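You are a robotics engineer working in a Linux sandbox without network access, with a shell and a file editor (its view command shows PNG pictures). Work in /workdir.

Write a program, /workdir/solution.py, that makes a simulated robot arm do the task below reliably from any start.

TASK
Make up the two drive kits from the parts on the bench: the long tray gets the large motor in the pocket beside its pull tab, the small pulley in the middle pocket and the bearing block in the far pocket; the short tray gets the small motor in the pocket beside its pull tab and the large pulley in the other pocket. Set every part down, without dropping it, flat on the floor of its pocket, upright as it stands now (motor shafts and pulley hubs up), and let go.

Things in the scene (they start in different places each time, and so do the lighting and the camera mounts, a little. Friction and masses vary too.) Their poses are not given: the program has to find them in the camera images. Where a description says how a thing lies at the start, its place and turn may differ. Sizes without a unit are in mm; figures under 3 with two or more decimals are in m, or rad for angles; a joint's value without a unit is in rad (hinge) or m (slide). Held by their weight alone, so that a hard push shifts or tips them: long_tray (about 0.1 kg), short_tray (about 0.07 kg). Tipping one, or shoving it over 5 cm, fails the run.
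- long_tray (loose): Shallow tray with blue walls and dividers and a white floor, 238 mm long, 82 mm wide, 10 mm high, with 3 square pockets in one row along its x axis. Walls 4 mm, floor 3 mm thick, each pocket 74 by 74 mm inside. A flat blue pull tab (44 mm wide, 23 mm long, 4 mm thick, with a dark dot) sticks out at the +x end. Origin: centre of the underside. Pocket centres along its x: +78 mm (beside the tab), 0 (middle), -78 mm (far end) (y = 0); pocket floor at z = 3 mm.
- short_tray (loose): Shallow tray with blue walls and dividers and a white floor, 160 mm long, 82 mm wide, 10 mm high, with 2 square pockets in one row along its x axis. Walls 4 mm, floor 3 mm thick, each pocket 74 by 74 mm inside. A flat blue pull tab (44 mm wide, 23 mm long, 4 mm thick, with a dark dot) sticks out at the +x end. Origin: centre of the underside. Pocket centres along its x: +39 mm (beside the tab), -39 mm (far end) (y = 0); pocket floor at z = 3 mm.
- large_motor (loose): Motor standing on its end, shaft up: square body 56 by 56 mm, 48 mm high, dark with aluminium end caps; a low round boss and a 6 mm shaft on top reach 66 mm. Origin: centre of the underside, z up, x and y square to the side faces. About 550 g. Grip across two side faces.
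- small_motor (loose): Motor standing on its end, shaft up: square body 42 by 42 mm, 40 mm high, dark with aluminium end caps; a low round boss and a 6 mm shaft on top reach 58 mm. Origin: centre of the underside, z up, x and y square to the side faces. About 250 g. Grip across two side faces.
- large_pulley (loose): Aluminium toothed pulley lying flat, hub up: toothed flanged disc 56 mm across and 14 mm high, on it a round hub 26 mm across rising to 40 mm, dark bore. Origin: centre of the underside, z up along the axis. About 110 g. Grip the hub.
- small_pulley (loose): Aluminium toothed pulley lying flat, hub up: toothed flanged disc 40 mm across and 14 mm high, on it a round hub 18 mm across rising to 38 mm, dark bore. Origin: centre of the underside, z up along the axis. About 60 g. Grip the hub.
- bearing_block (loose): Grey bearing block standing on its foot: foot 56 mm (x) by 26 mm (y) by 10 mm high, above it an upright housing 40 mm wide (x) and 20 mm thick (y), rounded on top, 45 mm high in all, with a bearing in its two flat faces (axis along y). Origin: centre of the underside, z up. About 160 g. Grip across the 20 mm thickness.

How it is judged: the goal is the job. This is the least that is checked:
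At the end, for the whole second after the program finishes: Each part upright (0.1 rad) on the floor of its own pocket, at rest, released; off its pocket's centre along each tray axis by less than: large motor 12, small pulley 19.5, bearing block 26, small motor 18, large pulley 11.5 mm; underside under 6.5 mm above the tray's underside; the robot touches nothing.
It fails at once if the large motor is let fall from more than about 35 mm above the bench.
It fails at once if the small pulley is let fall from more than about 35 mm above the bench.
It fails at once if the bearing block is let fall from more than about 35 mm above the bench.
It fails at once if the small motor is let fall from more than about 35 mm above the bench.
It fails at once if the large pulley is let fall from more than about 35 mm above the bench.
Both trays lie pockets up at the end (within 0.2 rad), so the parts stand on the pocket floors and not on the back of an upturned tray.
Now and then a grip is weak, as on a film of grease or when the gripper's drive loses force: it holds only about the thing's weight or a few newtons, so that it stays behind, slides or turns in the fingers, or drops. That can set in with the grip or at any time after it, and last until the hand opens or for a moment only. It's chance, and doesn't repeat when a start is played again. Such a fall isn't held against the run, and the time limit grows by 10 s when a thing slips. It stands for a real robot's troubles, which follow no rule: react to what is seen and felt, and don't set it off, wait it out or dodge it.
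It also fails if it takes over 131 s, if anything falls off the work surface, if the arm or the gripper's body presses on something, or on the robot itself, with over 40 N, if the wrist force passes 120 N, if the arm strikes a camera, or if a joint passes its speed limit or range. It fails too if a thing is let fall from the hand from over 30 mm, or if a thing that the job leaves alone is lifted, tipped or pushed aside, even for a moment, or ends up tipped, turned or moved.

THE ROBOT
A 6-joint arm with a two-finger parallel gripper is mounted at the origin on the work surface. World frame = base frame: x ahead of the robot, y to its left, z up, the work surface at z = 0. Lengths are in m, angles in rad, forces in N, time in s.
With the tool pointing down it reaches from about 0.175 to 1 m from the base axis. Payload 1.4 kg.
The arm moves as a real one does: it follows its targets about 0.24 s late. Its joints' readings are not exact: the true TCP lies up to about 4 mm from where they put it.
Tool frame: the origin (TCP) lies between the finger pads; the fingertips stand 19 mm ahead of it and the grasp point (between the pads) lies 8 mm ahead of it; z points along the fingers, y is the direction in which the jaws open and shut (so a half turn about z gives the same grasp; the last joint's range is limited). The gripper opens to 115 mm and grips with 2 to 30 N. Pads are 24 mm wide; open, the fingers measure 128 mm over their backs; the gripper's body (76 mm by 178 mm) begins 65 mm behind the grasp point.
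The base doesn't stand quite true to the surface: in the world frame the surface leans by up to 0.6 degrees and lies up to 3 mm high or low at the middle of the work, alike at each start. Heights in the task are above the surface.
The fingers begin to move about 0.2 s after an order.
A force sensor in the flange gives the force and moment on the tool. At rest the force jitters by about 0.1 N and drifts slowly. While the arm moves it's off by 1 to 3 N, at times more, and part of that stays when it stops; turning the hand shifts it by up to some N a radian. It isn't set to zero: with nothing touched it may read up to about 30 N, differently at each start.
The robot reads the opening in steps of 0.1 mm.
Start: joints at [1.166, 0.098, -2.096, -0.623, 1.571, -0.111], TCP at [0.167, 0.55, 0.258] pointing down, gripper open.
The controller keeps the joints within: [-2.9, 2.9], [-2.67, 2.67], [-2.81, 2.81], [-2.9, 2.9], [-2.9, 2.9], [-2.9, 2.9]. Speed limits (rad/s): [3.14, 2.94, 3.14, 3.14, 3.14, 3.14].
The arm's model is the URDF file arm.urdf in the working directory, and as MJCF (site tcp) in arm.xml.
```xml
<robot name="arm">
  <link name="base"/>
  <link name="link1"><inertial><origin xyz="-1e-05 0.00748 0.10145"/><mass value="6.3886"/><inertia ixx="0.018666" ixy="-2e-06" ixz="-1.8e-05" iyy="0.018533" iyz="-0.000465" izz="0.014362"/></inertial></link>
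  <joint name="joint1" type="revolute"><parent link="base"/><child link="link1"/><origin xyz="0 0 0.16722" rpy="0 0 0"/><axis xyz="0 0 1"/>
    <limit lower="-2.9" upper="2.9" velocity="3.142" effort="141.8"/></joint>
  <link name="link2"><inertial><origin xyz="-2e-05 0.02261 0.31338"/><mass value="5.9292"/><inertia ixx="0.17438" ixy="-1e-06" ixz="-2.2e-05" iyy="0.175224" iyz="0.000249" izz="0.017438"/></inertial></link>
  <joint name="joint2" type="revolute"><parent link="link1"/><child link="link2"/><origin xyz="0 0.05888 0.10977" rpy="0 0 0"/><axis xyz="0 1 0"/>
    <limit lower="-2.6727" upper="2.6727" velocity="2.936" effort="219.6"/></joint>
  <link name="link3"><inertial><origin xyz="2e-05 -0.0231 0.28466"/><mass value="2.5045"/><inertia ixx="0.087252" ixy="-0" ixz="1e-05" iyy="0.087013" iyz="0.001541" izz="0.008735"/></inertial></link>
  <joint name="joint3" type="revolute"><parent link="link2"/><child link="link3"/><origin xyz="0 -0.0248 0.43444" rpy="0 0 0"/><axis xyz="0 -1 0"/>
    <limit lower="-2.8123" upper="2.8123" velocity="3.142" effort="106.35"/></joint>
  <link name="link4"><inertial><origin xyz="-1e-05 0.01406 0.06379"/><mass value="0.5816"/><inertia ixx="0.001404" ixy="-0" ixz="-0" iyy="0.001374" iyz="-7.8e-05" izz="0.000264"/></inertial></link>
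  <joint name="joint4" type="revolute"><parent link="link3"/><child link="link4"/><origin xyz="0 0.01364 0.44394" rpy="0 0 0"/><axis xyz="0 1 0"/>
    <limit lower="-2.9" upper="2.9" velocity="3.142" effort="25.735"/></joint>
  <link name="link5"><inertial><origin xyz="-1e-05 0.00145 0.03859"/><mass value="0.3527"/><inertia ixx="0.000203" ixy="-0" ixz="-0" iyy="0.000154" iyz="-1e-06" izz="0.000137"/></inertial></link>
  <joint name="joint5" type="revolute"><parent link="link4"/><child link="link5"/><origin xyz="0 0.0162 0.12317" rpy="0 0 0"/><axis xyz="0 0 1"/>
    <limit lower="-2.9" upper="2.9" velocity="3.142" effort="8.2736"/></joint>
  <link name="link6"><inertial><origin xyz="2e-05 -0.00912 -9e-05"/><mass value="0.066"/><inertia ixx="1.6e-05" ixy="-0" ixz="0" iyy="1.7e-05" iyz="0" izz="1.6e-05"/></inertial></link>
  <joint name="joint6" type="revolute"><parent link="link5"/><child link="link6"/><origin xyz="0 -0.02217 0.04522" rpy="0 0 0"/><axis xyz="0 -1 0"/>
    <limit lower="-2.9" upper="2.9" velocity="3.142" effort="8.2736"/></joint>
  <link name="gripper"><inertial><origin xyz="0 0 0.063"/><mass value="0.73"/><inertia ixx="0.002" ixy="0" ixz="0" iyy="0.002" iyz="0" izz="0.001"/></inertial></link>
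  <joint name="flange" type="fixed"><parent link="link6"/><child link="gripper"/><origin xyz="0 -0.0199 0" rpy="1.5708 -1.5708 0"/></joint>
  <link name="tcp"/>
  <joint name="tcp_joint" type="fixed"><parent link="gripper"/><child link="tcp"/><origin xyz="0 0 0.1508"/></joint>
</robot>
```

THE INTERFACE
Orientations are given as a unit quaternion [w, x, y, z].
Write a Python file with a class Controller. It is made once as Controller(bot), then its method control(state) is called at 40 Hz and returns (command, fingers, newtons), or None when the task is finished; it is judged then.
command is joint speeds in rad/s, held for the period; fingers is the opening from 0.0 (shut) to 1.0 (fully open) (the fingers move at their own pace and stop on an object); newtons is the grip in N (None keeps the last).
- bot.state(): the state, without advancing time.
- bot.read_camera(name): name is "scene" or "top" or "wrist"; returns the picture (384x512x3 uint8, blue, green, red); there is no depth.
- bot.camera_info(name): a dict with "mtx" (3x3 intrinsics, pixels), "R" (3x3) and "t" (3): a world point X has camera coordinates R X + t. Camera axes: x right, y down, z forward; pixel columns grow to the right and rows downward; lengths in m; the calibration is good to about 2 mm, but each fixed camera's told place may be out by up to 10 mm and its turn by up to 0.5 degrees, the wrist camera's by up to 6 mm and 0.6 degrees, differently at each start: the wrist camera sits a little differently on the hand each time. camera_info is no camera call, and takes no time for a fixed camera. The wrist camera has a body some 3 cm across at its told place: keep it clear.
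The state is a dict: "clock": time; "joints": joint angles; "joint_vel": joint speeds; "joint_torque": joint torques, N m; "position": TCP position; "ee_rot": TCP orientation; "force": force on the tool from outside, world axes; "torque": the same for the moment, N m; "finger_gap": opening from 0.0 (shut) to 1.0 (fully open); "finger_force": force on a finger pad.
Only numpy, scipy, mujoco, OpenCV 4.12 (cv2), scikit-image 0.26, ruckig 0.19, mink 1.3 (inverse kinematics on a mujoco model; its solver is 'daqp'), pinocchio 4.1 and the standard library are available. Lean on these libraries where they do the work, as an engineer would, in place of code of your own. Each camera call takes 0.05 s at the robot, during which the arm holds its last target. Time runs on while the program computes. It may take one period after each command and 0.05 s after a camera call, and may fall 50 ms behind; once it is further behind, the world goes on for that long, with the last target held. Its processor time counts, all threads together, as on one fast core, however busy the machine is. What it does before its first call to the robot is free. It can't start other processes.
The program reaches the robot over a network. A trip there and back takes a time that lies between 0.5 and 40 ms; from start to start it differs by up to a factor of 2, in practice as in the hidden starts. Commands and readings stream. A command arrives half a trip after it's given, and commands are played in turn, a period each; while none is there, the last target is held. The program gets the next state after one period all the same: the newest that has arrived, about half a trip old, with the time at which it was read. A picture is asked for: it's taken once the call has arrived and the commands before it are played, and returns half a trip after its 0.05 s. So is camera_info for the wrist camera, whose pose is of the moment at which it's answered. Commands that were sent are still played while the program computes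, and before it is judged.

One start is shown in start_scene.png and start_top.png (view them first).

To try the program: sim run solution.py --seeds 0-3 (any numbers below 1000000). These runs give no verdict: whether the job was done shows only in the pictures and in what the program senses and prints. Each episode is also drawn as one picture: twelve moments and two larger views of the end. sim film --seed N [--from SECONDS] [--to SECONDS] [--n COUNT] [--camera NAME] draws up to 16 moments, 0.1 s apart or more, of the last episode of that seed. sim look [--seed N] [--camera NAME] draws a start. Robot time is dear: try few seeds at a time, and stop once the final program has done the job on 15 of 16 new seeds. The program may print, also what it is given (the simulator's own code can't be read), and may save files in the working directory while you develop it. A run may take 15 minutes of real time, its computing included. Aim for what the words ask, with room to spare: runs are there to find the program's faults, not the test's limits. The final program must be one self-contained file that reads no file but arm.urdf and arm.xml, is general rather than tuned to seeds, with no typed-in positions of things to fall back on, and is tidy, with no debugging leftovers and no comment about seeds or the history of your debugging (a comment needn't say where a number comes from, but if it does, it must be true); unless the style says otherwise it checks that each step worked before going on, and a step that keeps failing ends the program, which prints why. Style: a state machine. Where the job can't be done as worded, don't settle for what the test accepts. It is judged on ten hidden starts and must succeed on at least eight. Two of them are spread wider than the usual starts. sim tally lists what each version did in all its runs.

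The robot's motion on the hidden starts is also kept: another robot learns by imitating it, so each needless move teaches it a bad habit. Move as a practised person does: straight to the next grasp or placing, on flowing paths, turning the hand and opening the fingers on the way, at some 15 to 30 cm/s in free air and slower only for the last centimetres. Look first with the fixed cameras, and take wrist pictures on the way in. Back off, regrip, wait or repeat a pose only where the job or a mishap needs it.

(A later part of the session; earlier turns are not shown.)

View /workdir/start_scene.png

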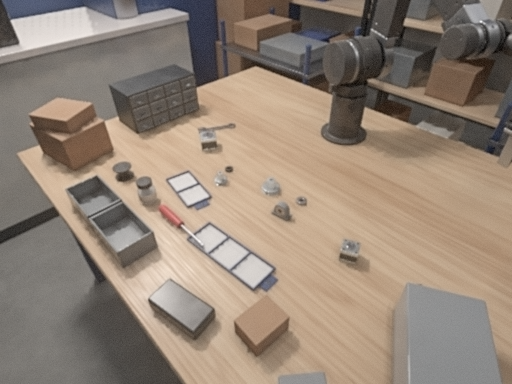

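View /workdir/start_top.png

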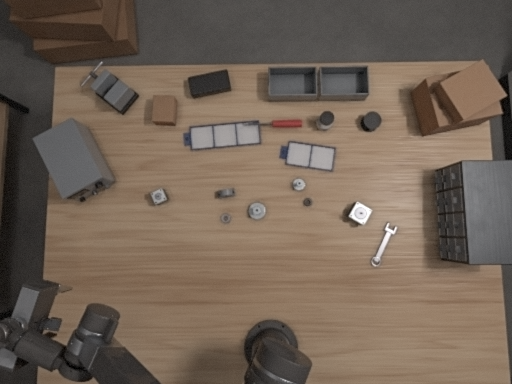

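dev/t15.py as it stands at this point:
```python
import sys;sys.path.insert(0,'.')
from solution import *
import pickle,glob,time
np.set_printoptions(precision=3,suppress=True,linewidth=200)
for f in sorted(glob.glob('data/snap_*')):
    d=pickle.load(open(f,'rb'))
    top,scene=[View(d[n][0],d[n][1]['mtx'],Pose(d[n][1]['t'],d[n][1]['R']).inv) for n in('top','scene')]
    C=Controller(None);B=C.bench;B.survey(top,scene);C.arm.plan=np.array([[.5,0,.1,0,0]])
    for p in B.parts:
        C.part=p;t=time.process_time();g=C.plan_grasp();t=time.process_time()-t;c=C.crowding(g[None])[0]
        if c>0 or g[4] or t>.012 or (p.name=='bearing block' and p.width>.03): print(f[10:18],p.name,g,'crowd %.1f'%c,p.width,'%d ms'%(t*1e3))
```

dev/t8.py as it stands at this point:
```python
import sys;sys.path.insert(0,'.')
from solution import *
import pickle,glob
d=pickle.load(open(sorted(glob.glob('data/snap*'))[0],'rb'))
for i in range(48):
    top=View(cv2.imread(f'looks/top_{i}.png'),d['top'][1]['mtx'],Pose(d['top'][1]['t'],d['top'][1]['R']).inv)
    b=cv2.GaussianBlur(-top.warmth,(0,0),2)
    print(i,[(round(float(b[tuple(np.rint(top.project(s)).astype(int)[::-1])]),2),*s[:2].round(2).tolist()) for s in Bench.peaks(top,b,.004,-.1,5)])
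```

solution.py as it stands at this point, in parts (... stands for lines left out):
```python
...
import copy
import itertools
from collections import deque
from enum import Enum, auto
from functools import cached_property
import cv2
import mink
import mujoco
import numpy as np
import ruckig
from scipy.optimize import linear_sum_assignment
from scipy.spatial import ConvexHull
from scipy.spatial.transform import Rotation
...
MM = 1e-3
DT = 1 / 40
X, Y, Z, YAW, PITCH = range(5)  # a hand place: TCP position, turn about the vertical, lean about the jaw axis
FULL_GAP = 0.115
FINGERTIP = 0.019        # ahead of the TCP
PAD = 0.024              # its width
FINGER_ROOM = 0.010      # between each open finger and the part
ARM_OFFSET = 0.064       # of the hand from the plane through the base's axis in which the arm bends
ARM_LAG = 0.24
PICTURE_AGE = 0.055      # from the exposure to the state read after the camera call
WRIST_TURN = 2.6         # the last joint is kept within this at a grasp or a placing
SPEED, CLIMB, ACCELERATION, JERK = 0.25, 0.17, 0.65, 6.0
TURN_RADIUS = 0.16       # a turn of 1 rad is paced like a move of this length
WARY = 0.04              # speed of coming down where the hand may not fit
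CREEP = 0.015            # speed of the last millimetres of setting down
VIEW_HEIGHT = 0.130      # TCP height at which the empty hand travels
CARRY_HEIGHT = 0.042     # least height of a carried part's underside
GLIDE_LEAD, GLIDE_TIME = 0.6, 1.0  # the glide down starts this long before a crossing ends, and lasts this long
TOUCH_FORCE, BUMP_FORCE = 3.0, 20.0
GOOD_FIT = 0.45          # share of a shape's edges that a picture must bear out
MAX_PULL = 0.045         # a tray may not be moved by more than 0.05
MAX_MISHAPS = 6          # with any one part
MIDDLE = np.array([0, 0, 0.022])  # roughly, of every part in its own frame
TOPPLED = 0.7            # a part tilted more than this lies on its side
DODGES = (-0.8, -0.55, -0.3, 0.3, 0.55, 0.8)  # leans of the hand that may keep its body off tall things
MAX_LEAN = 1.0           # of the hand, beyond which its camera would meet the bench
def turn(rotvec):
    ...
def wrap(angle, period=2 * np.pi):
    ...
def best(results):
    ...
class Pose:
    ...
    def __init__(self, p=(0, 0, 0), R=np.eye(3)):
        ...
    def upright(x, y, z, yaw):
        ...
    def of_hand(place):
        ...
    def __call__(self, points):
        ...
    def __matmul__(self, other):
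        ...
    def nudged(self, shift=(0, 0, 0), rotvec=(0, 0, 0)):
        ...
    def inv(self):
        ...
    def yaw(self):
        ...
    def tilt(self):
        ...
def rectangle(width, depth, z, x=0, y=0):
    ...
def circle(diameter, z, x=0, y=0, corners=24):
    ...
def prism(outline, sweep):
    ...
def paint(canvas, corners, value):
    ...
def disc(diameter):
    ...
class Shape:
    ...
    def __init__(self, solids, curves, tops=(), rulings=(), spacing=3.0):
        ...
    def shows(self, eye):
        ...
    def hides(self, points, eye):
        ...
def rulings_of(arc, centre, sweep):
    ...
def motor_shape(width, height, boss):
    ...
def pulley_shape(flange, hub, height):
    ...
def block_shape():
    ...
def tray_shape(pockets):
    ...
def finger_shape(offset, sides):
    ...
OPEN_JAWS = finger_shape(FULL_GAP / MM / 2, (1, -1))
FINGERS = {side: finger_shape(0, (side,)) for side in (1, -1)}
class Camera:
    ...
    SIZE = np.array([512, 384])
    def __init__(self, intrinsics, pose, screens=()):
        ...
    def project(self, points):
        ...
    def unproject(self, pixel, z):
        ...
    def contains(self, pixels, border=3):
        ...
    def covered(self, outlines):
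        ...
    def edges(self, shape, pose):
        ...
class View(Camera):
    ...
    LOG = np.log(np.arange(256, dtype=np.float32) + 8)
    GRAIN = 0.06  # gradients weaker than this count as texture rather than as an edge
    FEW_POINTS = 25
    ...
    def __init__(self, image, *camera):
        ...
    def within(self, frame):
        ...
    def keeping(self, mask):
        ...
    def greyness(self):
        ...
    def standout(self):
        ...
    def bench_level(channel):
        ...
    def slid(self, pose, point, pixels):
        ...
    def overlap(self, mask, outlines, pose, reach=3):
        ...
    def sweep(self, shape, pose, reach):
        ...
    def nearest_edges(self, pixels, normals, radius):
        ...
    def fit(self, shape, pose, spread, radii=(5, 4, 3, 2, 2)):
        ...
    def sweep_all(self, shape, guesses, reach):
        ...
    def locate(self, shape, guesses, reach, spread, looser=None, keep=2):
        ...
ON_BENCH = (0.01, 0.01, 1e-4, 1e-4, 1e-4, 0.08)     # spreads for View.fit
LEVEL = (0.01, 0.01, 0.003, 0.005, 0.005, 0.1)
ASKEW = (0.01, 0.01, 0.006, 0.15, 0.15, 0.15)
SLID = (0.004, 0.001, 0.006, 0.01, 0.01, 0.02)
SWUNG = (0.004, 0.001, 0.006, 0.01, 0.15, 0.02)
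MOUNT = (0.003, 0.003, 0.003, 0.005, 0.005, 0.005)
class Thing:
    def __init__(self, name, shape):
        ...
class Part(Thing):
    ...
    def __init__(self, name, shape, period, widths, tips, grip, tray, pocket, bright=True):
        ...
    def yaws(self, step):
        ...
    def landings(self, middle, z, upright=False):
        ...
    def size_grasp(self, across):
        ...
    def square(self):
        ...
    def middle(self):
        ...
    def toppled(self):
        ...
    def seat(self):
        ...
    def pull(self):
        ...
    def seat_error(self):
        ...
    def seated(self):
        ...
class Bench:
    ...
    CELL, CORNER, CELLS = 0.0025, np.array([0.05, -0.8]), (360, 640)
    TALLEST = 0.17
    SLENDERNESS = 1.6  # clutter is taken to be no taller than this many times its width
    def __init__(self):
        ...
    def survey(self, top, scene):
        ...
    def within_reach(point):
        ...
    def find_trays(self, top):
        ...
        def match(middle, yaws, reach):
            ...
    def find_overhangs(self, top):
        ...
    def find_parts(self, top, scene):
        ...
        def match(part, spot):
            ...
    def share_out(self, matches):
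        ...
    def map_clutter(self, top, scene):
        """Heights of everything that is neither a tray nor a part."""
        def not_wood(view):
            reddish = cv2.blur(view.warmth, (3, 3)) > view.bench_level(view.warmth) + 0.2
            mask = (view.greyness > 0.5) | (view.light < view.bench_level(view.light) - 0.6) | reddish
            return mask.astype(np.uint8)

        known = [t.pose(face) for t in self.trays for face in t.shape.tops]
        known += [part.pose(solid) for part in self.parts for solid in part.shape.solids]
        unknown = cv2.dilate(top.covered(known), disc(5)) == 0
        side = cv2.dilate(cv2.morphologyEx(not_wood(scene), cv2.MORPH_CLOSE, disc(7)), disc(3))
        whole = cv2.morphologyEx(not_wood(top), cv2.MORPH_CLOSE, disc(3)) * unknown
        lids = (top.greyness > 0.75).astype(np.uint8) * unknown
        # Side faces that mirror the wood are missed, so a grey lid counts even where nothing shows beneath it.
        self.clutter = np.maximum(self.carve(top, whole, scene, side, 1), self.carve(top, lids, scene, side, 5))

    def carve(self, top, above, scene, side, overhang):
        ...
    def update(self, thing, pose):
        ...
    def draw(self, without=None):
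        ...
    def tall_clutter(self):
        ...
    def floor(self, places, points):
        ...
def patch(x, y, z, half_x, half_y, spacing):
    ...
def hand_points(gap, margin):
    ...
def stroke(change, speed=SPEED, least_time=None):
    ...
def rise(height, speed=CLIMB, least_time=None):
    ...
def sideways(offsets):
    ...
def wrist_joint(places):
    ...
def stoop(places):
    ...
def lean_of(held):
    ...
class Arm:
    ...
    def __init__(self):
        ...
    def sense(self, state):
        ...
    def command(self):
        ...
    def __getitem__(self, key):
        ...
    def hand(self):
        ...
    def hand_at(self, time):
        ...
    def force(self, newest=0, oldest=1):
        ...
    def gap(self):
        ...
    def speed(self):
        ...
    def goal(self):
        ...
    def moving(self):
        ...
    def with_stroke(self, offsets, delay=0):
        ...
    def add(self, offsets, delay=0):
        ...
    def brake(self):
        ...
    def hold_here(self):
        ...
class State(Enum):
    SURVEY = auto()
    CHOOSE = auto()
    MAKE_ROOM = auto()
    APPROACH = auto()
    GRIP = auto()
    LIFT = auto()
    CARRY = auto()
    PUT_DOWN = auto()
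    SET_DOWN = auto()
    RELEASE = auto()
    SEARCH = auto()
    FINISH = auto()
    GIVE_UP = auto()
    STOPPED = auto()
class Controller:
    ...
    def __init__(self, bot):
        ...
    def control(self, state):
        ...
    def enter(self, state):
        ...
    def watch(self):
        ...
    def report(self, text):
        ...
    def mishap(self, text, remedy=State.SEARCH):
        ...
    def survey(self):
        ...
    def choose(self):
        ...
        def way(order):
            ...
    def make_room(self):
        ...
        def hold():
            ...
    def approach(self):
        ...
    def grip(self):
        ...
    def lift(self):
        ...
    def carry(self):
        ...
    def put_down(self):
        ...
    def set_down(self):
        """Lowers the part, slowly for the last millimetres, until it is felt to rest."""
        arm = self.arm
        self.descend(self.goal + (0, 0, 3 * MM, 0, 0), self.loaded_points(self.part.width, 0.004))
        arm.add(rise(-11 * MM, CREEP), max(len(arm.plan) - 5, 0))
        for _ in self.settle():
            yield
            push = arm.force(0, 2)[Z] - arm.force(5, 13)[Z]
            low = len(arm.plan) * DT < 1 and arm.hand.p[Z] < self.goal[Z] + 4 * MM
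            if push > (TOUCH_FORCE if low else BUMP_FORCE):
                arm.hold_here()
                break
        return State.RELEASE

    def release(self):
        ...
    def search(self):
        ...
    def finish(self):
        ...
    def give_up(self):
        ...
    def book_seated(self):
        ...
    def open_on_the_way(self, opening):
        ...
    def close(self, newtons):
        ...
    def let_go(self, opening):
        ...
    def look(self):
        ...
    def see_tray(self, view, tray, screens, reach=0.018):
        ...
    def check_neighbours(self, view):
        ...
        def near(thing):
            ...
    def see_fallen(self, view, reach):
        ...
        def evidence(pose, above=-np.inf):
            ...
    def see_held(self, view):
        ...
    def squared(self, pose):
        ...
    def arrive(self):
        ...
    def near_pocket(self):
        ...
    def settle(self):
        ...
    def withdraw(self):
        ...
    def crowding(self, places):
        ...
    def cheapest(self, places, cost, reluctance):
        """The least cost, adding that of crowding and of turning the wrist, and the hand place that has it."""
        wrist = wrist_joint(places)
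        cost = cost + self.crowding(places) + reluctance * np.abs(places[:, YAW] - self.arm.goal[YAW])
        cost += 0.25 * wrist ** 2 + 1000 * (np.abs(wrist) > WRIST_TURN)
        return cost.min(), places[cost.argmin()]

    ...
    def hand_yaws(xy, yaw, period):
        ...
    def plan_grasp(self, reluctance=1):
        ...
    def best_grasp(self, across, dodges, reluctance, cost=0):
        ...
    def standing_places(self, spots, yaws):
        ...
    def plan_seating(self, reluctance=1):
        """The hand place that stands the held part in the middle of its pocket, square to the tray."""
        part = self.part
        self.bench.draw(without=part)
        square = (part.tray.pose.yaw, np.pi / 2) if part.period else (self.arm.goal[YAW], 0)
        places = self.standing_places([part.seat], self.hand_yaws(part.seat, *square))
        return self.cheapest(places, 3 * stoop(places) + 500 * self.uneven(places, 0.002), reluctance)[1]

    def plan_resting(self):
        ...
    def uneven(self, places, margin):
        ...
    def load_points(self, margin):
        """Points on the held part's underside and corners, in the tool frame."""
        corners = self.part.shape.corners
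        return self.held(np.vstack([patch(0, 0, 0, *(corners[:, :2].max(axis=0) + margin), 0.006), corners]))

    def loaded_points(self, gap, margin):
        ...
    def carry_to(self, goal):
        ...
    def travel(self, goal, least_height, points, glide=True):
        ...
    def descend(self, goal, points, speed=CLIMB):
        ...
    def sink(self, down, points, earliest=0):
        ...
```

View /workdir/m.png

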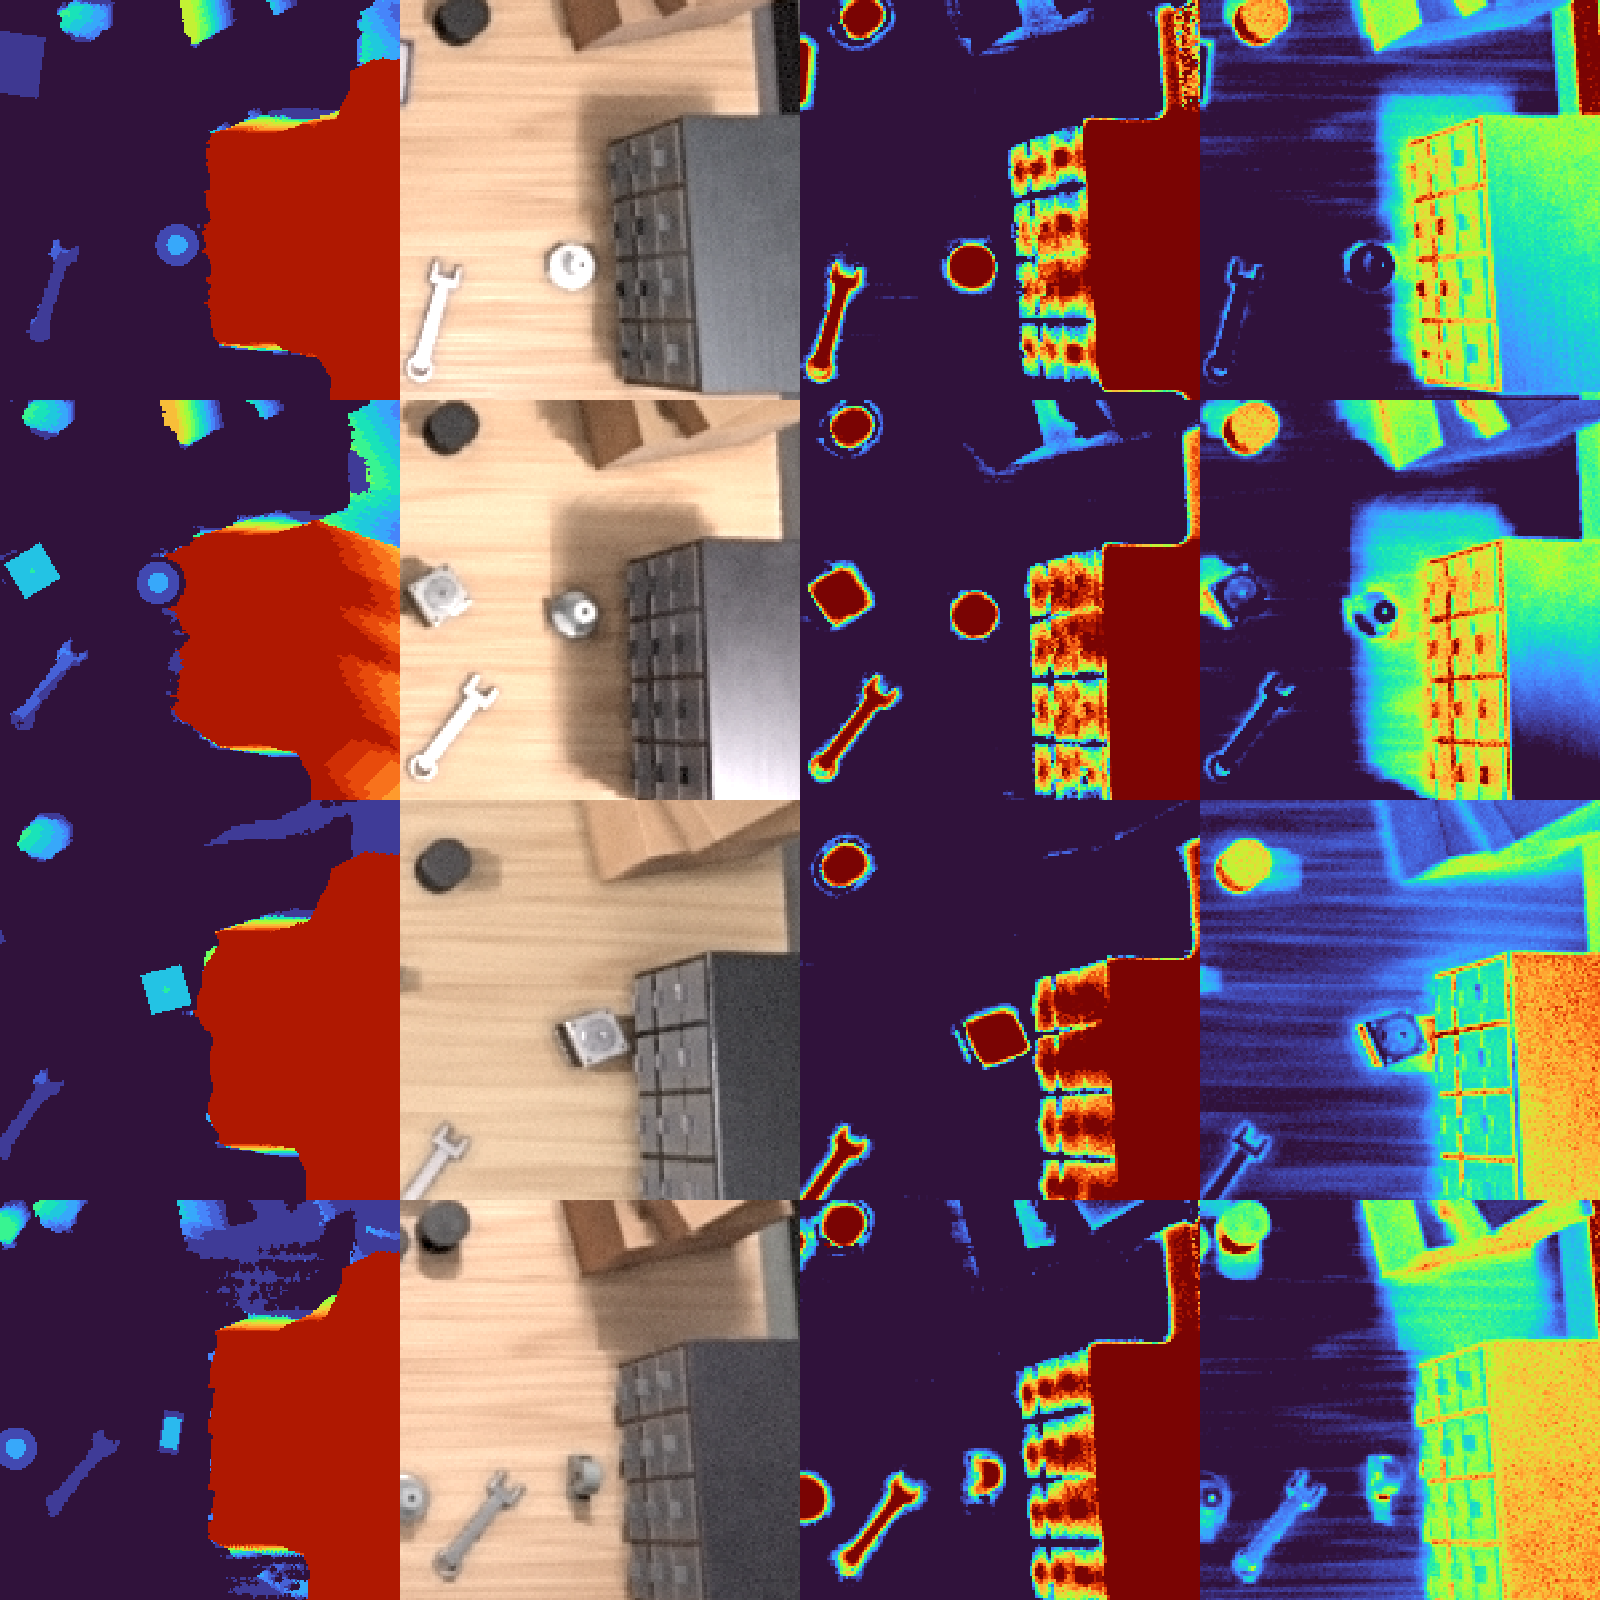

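```bash
cd /workdir && cp solution.py dev/v4.py && python - <<'E'
s=open('solution.py').read()
def rep(a,b):
    global s
    assert s.count(a)==1,(s.count(a),a)
    s=s.replace(a,b)
rep("""        def not_wood(view):
            reddish = cv2.blur(view.warmth, (3, 3)) > view.bench_level(view.warmth) + 0.2
            mask = (view.greyness > 0.5) | (view.light < view.bench_level(view.light) - 0.6) | reddish
            return mask.astype(np.uint8)
""","""        def not_wood(view):
            return (view.greyness > 0.4) | (cv2.blur(view.warmth, (3, 3)) > view.bench_level(view.warmth) + 0.2)

        def closed(mask):
            return cv2.morphologyEx(mask.astype(np.uint8), cv2.MORPH_CLOSE, disc(7))
""")
rep("""        side = cv2.dilate(cv2.morphologyEx(not_wood(scene), cv2.MORPH_CLOSE, disc(7)), disc(3))
        whole = cv2.morphologyEx(not_wood(top), cv2.MORPH_CLOSE, disc(3)) * unknown
""","""        side = cv2.dilate(closed(not_wood(scene) | (scene.light < scene.bench_level(scene.light) - 0.6)), disc(3))
        whole = closed(not_wood(top) & unknown) * unknown
""")
rep("""        cost += 0.25 * wrist ** 2 + 1000 * (np.abs(wrist) > WRIST_TURN)
""","""        cost += 0.25 * wrist ** 2 + 1000 * (np.abs(wrist) > WRIST_TURN) + 200 * np.maximum(stoop(places) - 0.25, 0)
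""")
rep("adding that of crowding and of turning the wrist,","adding that of crowding, turning and stooping,")
rep("3 * stoop(places) + 500 * self.uneven","500 * self.uneven")
rep("""        return self.held(np.vstack([patch(0, 0, 0, *(corners[:, :2].max(axis=0) + margin), 0.006), corners]))
""","""        half = corners[:, :2].max(axis=0) + margin
        underside = patch(0, 0, 0, *half, 0.006)
        if not self.part.period:
            underside *= half[X] / np.maximum(np.linalg.norm(underside, axis=1, keepdims=True), half[X])
        return self.held(np.vstack([underside, corners]))
""")
rep("""            push = arm.force(0, 2)[Z] - arm.force(5, 13)[Z]
            low = len(arm.plan) * DT < 1 and arm.hand.p[Z] < self.goal[Z] + 4 * MM
            if push > (TOUCH_FORCE if low else BUMP_FORCE):
""","""            touch, push = (arm.force(0, 2)[Z] - arm.force(*earlier)[Z] for earlier in ((5, 13), (12, 20)))
            height = arm.hand.p[Z] - self.goal[Z]
            creeping = len(arm.plan) * DT < 1 and height < 5 * MM
            if (creeping and touch > TOUCH_FORCE) or push > (PUSH_FORCE if height < 14 * MM else BUMP_FORCE):
""")
rep("TOUCH_FORCE, BUMP_FORCE = 3.0, 20.0\n","TOUCH_FORCE, PUSH_FORCE, BUMP_FORCE = 3.0, 8.0, 20.0  # count as contact: creeping, near the floor, anywhere\n")
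open('solution.py','w').write(s)
E
awk 'length>120{print FNR": "length}' solution.py
cat > dev/t24.py <<'E'
import sys;sys.path.insert(0,'.');sys.path.insert(0,'dev')
import solution as S,v4,pickle,glob,cv2,numpy as np
out=[]
F=sorted(glob.glob('data/snap*'))
for f in F[-10:]+F[:2]:
    d=pickle.load(open(f,'rb'));row=[]
    for M in(v4,S):
        top,scene=[M.View(d[n][0],d[n][1]['mtx'],M.Pose(d[n][1]['t'],d[n][1]['R']).inv) for n in('top','scene')]
        B=M.Bench();B.survey(top,scene);B.draw()
        row.append(cv2.resize(cv2.applyColorMap(np.clip(B.heights*1400,0,255).astype(np.uint8),cv2.COLORMAP_TURBO)[::-1,::-1][20:290,20:620],None,fx=.75,fy=.75))
    out.append(np.hstack(row))
cv2.imwrite('m.png',np.vstack([np.hstack(out[i:i+2]) for i in range(0,12,2)]))
E
OMP_NUM_THREADS=1 python dev/t24.py; OMP_NUM_THREADS=1 python dev/t15.py
```

View /workdir/m.png

```text
14923877 large motor [0.437 0.491 0.038 0.27  0.3  ] crowd 0.0 0.056 8 ms
14928646 bearing block [0.525 0.494 0.035 1.571 0.   ] crowd 1.5 0.04 11 ms
14928670 large motor [ 0.414 -0.459  0.035 -1.031  0.   ] crowd 1.2 0.056 6 ms
18614944 small motor [ 0.431 -0.466  0.037  0.81  -0.55 ] crowd 0.0 0.042 8 ms
18615838 bearing block [ 0.431 -0.48   0.038 -1.742  0.3  ] crowd 0.0 0.04 7 ms
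18616290 large motor [ 0.487 -0.474  0.038 -1.301  0.3  ] crowd 0.0 0.056 15 ms
20894942 large pulley [ 0.412 -0.494  0.038  1.571  0.   ] crowd 1.8 0.026000000000000002 8 ms
```

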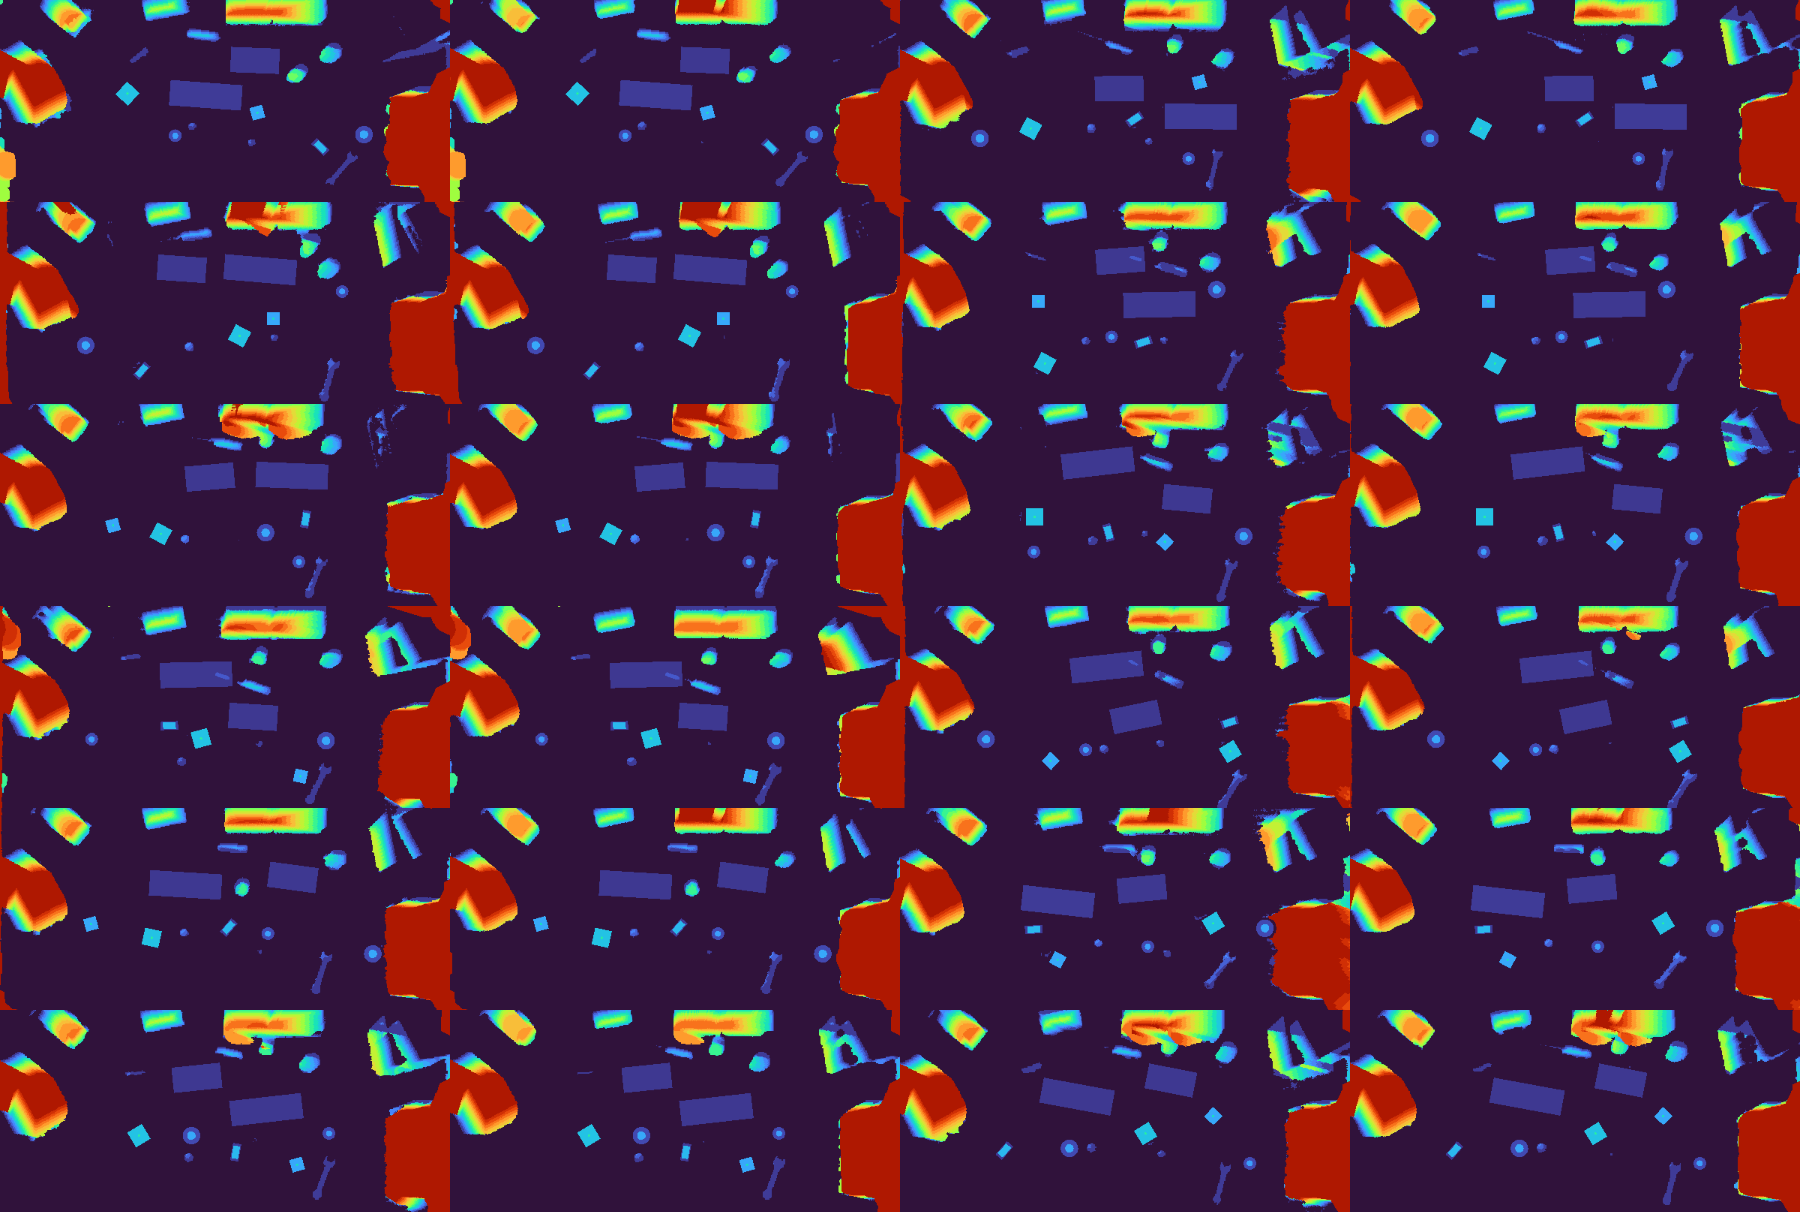

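```bash
cd /workdir && cat > dev/t25.py <<'E'
import sys;sys.path.insert(0,'.');sys.path.insert(0,'dev')
import solution as S,v4,pickle,glob,cv2,numpy as np
worst=[]
for f in sorted(glob.glob('data/snap*')):
    d=pickle.load(open(f,'rb'));row=[]
    for M in(v4,S):
        top,scene=[M.View(d[n][0],d[n][1]['mtx'],M.Pose(d[n][1]['t'],d[n][1]['R']).inv) for n in('top','scene')]
        B=M.Bench();B.survey(top,scene)
        e=[(np.flatnonzero(B.clutter[r,:150]>.15).max()*B.CELL-.8)*1e3 for r in range(104,200)]
        row.append(np.percentile(e,[10,50,90]).round())
    print(f[10:18],*row,row[1][1]-row[0][1]);worst.append((row[1][1]-row[0][1],f,top,B))
worst.sort(key=lambda w:w[0]);out=[]
for _,f,top,B in worst[:6]:
    im=cv2.resize(cv2.convertScaleAbs(pickle.load(open(f,'rb'))['top'][0],alpha=1.8),None,fx=4,fy=4,interpolation=cv2.INTER_CUBIC)
    for r in range(104,200,2):
        y=np.flatnonzero(B.clutter[r,:150]>.15).max()*B.CELL-.8
        for z,c in((0,(0,255,0)),(.155,(0,0,255))): cv2.circle(im,tuple((top.project([r*B.CELL+.05,y,z])*4+1.5).astype(int)),2,c,-1)
    out.append(im[540:1080,1650:1950])
cv2.imwrite('m.png',np.hstack(out))
E
OMP_NUM_THREADS=1 python dev/t25.py
```

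View /workdir/m.png

```text
14923699 [-541. -538. -532.] [-558. -555. -552.] -17.0
14923815 [-548. -540. -535.] [-550. -548. -545.] -8.0
14923877 [-552. -525. -510.] [-552. -530. -522.] -5.0
14923995 [-546. -540. -532.] [-545. -540. -532.] 0.0
14925760 [-550. -545. -532.] [-560. -558. -552.] -13.0
14925790 [-545. -542. -530.] [-545. -540. -530.] 2.0
14928646 [-540. -532. -530.] [-540. -532. -530.] 0.0
14928670 [-558. -552. -545.] [-558. -552. -545.] 0.0
14928788 [-570. -552. -545.] [-572. -570. -570.] -18.0
14929084 [-558. -552. -549.] [-558. -552. -550.] 0.0
14931013 [-562. -558. -550.] [-568. -562. -555.] -4.0
14931367 [-552. -542. -532.] [-552. -542. -532.] 0.0
18614944 [-544. -539. -532.] [-565. -555. -540.] -16.0
18615838 [-548. -542. -538.] [-548. -545. -542.] -3.0
18616290 [-545. -540. -522.] [-545. -540. -524.] 0.0
18616331 [-552. -542. -532.] [-552. -542. -532.] 0.0
18617417 [-552. -550. -542.] [-560. -555. -550.] -5.0
18619339 [-560. -555. -550.] [-580. -580. -575.] -25.0
19235890 [-538. -532. -519.] [-558. -552. -552.] -20.0
19436721 [-550. -542. -538.] [-552. -545. -542.] -3.0
19436962 [-535. -520. -510.] [-550. -548. -540.] -28.0
19437688 [-536. -525. -512.] [-560. -555. -550.] -30.0
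19438051 [-550. -545. -530.] [-560. -555. -548.] -10.0
20894942 [-542. -538. -532.] [-558. -552. -541.] -14.0
20894997 [-508. -499. -489.] [-540. -538. -529.] -39.0
```

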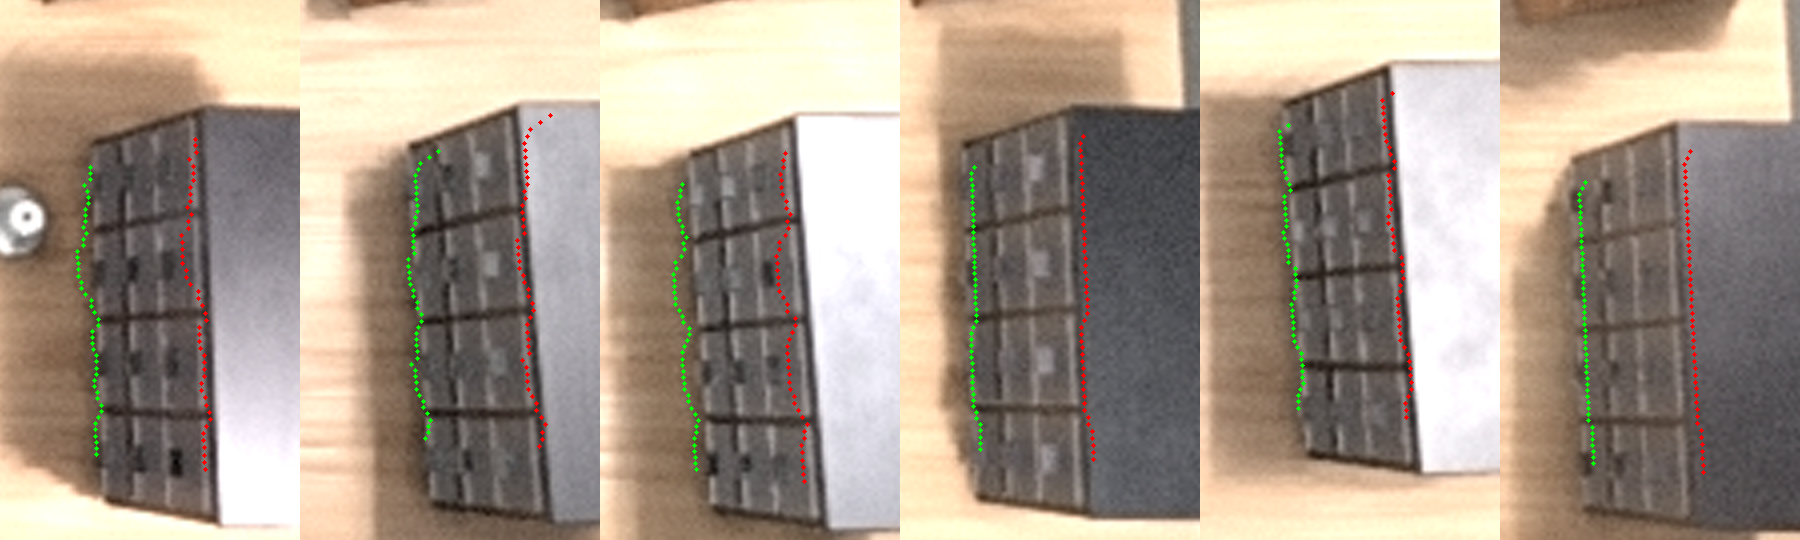

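```bash
cd /workdir && python - <<'E'
s=open('solution.py').read()
def rep(a,b):
    global s
    assert s.count(a)==1,(s.count(a),a)
    s=s.replace(a,b)
rep("""        self.clutter = np.maximum(self.carve(top, whole, scene, side, 1), self.carve(top, lids, scene, side, 5))
""","""        lidded = self.carve(top, lids, scene, side, 5)
        handles = cv2.dilate(lidded * (lidded > 0.12), disc(9))  # furniture may have some sticking out
        self.clutter = np.maximum.reduce([self.carve(top, whole, scene, side, 1), lidded, handles])
""")
open('solution.py','w').write(s)
E
OMP_NUM_THREADS=1 python dev/t25.py | awk '{print $NF}' | tr '\n' ' '; OMP_NUM_THREADS=1 python dev/t15.py
```

View /workdir/m.png

```text
-7.0 2.0 7.0 12.0 -3.0 10.0 10.0 10.0 -8.0 10.0 6.0 10.0 -5.0 10.0 12.0 10.0 5.0 -15.0 -16.0 7.0 -18.0 -20.0 0.0 -4.0 -35.0 14923877 large motor [0.437 0.491 0.038 0.27  0.3  ] crowd 0.0 0.056 9 ms
14928646 bearing block [0.525 0.488 0.038 1.571 0.3  ] crowd 0.0 0.04 7 ms
14928670 large motor [ 0.426 -0.452  0.038  0.54  -0.8  ] crowd 0.0 0.056 5 ms
14929084 bearing block [ 0.466 -0.457  0.035 -0.982  0.   ] crowd 1.8 0.02 5 ms
18614944 small motor [ 0.431 -0.466  0.037  0.81  -0.55 ] crowd 0.0 0.042 9 ms
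18615838 bearing block [ 0.431 -0.48   0.038  1.399 -0.3  ] crowd 0.0 0.04 10 ms
18616290 large motor [ 0.487 -0.474  0.038 -1.301  0.3  ] crowd 26.7 0.056 13 ms
20894942 small motor [0.512 0.446 0.034 1.841 0.   ] crowd 1.8 0.042 4 ms
20894942 large pulley [ 0.412 -0.488  0.041 -1.571  0.3  ] crowd 0.0 0.026000000000000002 19 ms
```

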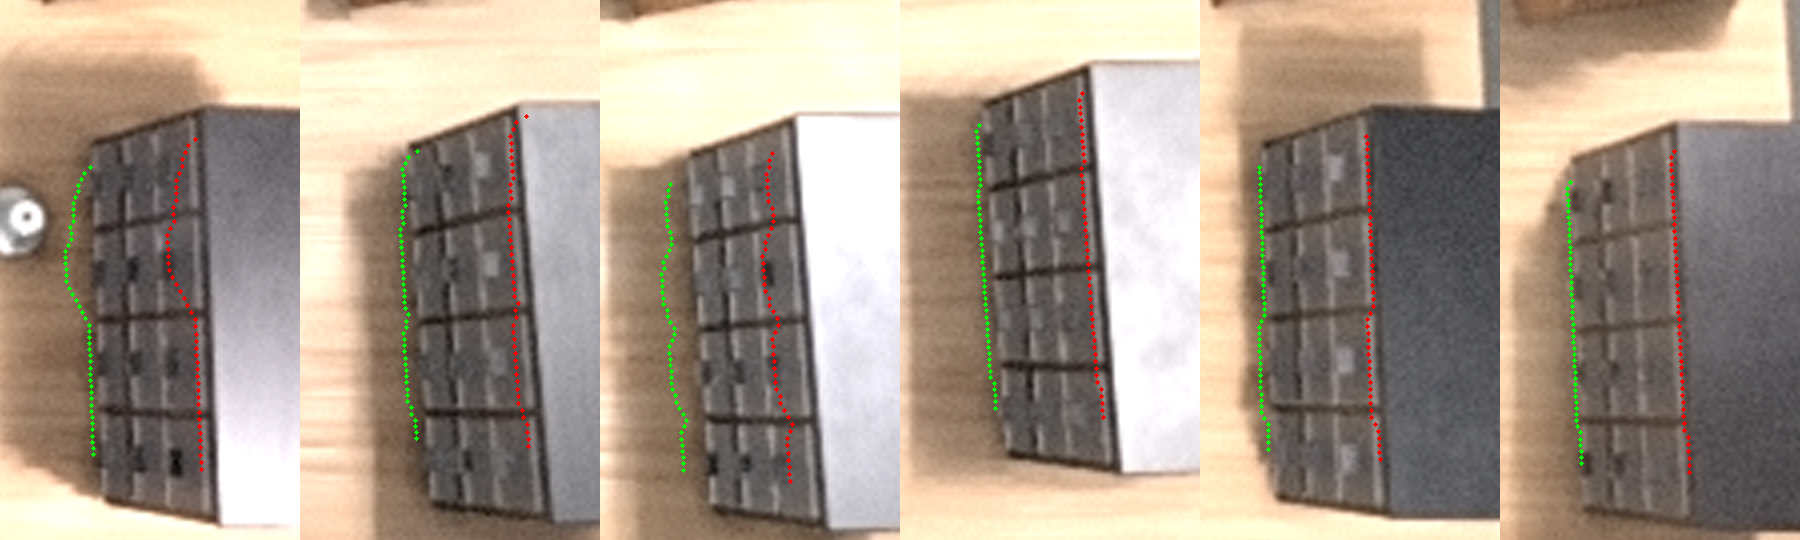

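```bash
cd /workdir && sed -i 's/cv2.dilate(lidded \* (lidded > 0.12), disc(9))/cv2.dilate(lidded * (lidded > 0.12), disc(5))/' solution.py && OMP_NUM_THREADS=1 python dev/t15.py; md5sum solution.py; sim run solution.py --seeds 6006,89,96,103 | grep -v drawn; sim tally | tail -1
```

```text
14923877 large motor [0.437 0.491 0.038 0.27  0.3  ] crowd 0.0 0.056 5 ms
14928646 bearing block [0.525 0.494 0.035 1.571 0.   ] crowd 1.8 0.04 9 ms
14928670 large motor [ 0.423 -0.454  0.038  0.54  -0.55 ] crowd 1.6 0.056 5 ms
14929084 bearing block [ 0.466 -0.457  0.035 -0.982  0.   ] crowd 1.8 0.02 3 ms
18614944 small motor [ 0.431 -0.466  0.037  0.81  -0.55 ] crowd 0.0 0.042 4 ms
18615838 bearing block [ 0.431 -0.48   0.038  1.399 -0.3  ] crowd 0.0 0.04 6 ms
18616290 large motor [ 0.487 -0.474  0.038 -1.301  0.3  ] crowd 0.0 0.056 5 ms
20894942 large pulley [ 0.412 -0.488  0.041 -1.571  0.3  ] crowd 0.0 0.026000000000000002 17 ms
1443a1d2ef5c3997a156f6f97b6e81df  solution.py
seed 6006: ran (41.85 s, 0.93 s of it while the program computed)
  peaks (forces smoothed over 0.04 s; joint_speed as a share of its limit): {'wrist_N': 11.12, 'joint_speed': 0.47}
  printed:
      8.4 s  small motor: seated, -0.2 and -1.9 mm off the centre
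     12.8 s  large pulley: slipped out of the fingers
     19.2 s  large pulley: seated, -1.2 and -2.4 mm off the centre
     26.9 s  large motor: seated, +0.1 and -3.0 mm off the centre
     33.0 s  bearing block: seated, +2.0 and -2.6 mm off the centre
     39.5 s  small pulley: seated, +1.7 and -2.7 mm off the centre
     40.5 s  both kits are made up
seed 89: ran (38.88 s, 0.8 s of it while the program computed)
  peaks (forces smoothed over 0.04 s; joint_speed as a share of its limit): {'wrist_N': 15.21, 'joint_speed': 0.59}
  printed:
      8.0 s  small pulley: seated, +0.6 and -2.4 mm off the centre
     14.5 s  small motor: seated, -0.9 and -3.4 mm off the centre
     19.8 s  large pulley: seated, -1.2 and -2.9 mm off the centre
     25.9 s  bearing block: seated, -1.2 and -2.5 mm off the centre
     36.5 s  large motor: seated, +0.0 and -2.6 mm off the centre
     37.6 s  both kits are made up
seed 96: ran (46.98 s, 0.78 s of it while the program computed)
  peaks (forces smoothed over 0.04 s; joint_speed as a share of its limit): {'wrist_N': 10.34, 'joint_speed': 0.49}
  printed:
      8.1 s  small pulley: seated, +0.7 and -2.2 mm off the centre
     11.4 s  bearing block: the grip has gone weak
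     13.9 s  bearing block: the grip has gone weak
     19.0 s  bearing block: seated, -1.2 and -3.3 mm off the centre
     25.9 s  large motor: seated, +0.3 and -3.6 mm off the centre
     32.1 s  small motor: seated, -0.1 and -2.1 mm off the centre
     32.2 s  large pulley: something lies over its pocket; pulling the short tray 40 mm
     44.6 s  large pulley: seated, -0.6 and -2.6 mm off the centre
     45.7 s  both kits are made up
seed 103: ran (34.21 s, 1.32 s of it while the program computed)
  peaks (forces smoothed over 0.04 s; joint_speed as a share of its limit): {'wrist_N': 11.81, 'joint_speed': 0.39}
  printed:
      7.5 s  large motor: seated, +1.7 and -2.6 mm off the centre
     12.8 s  small pulley: seated, +0.0 and -2.9 mm off the centre
     20.2 s  large pulley: seated, -1.2 and -2.8 mm off the centre
     26.3 s  small motor: seated, -0.5 and -3.2 mm off the centre
     31.8 s  bearing block: seated, +1.0 and -3.2 mm off the centre
     32.9 s  both kits are made up
4 run
version 11, solution.py as it stands: 4 runs, on seeds 89,96,103,6006; peak wrist force 15 N, highest fall 0 mm, largest shift of a thing to be left alone 0 mm
```

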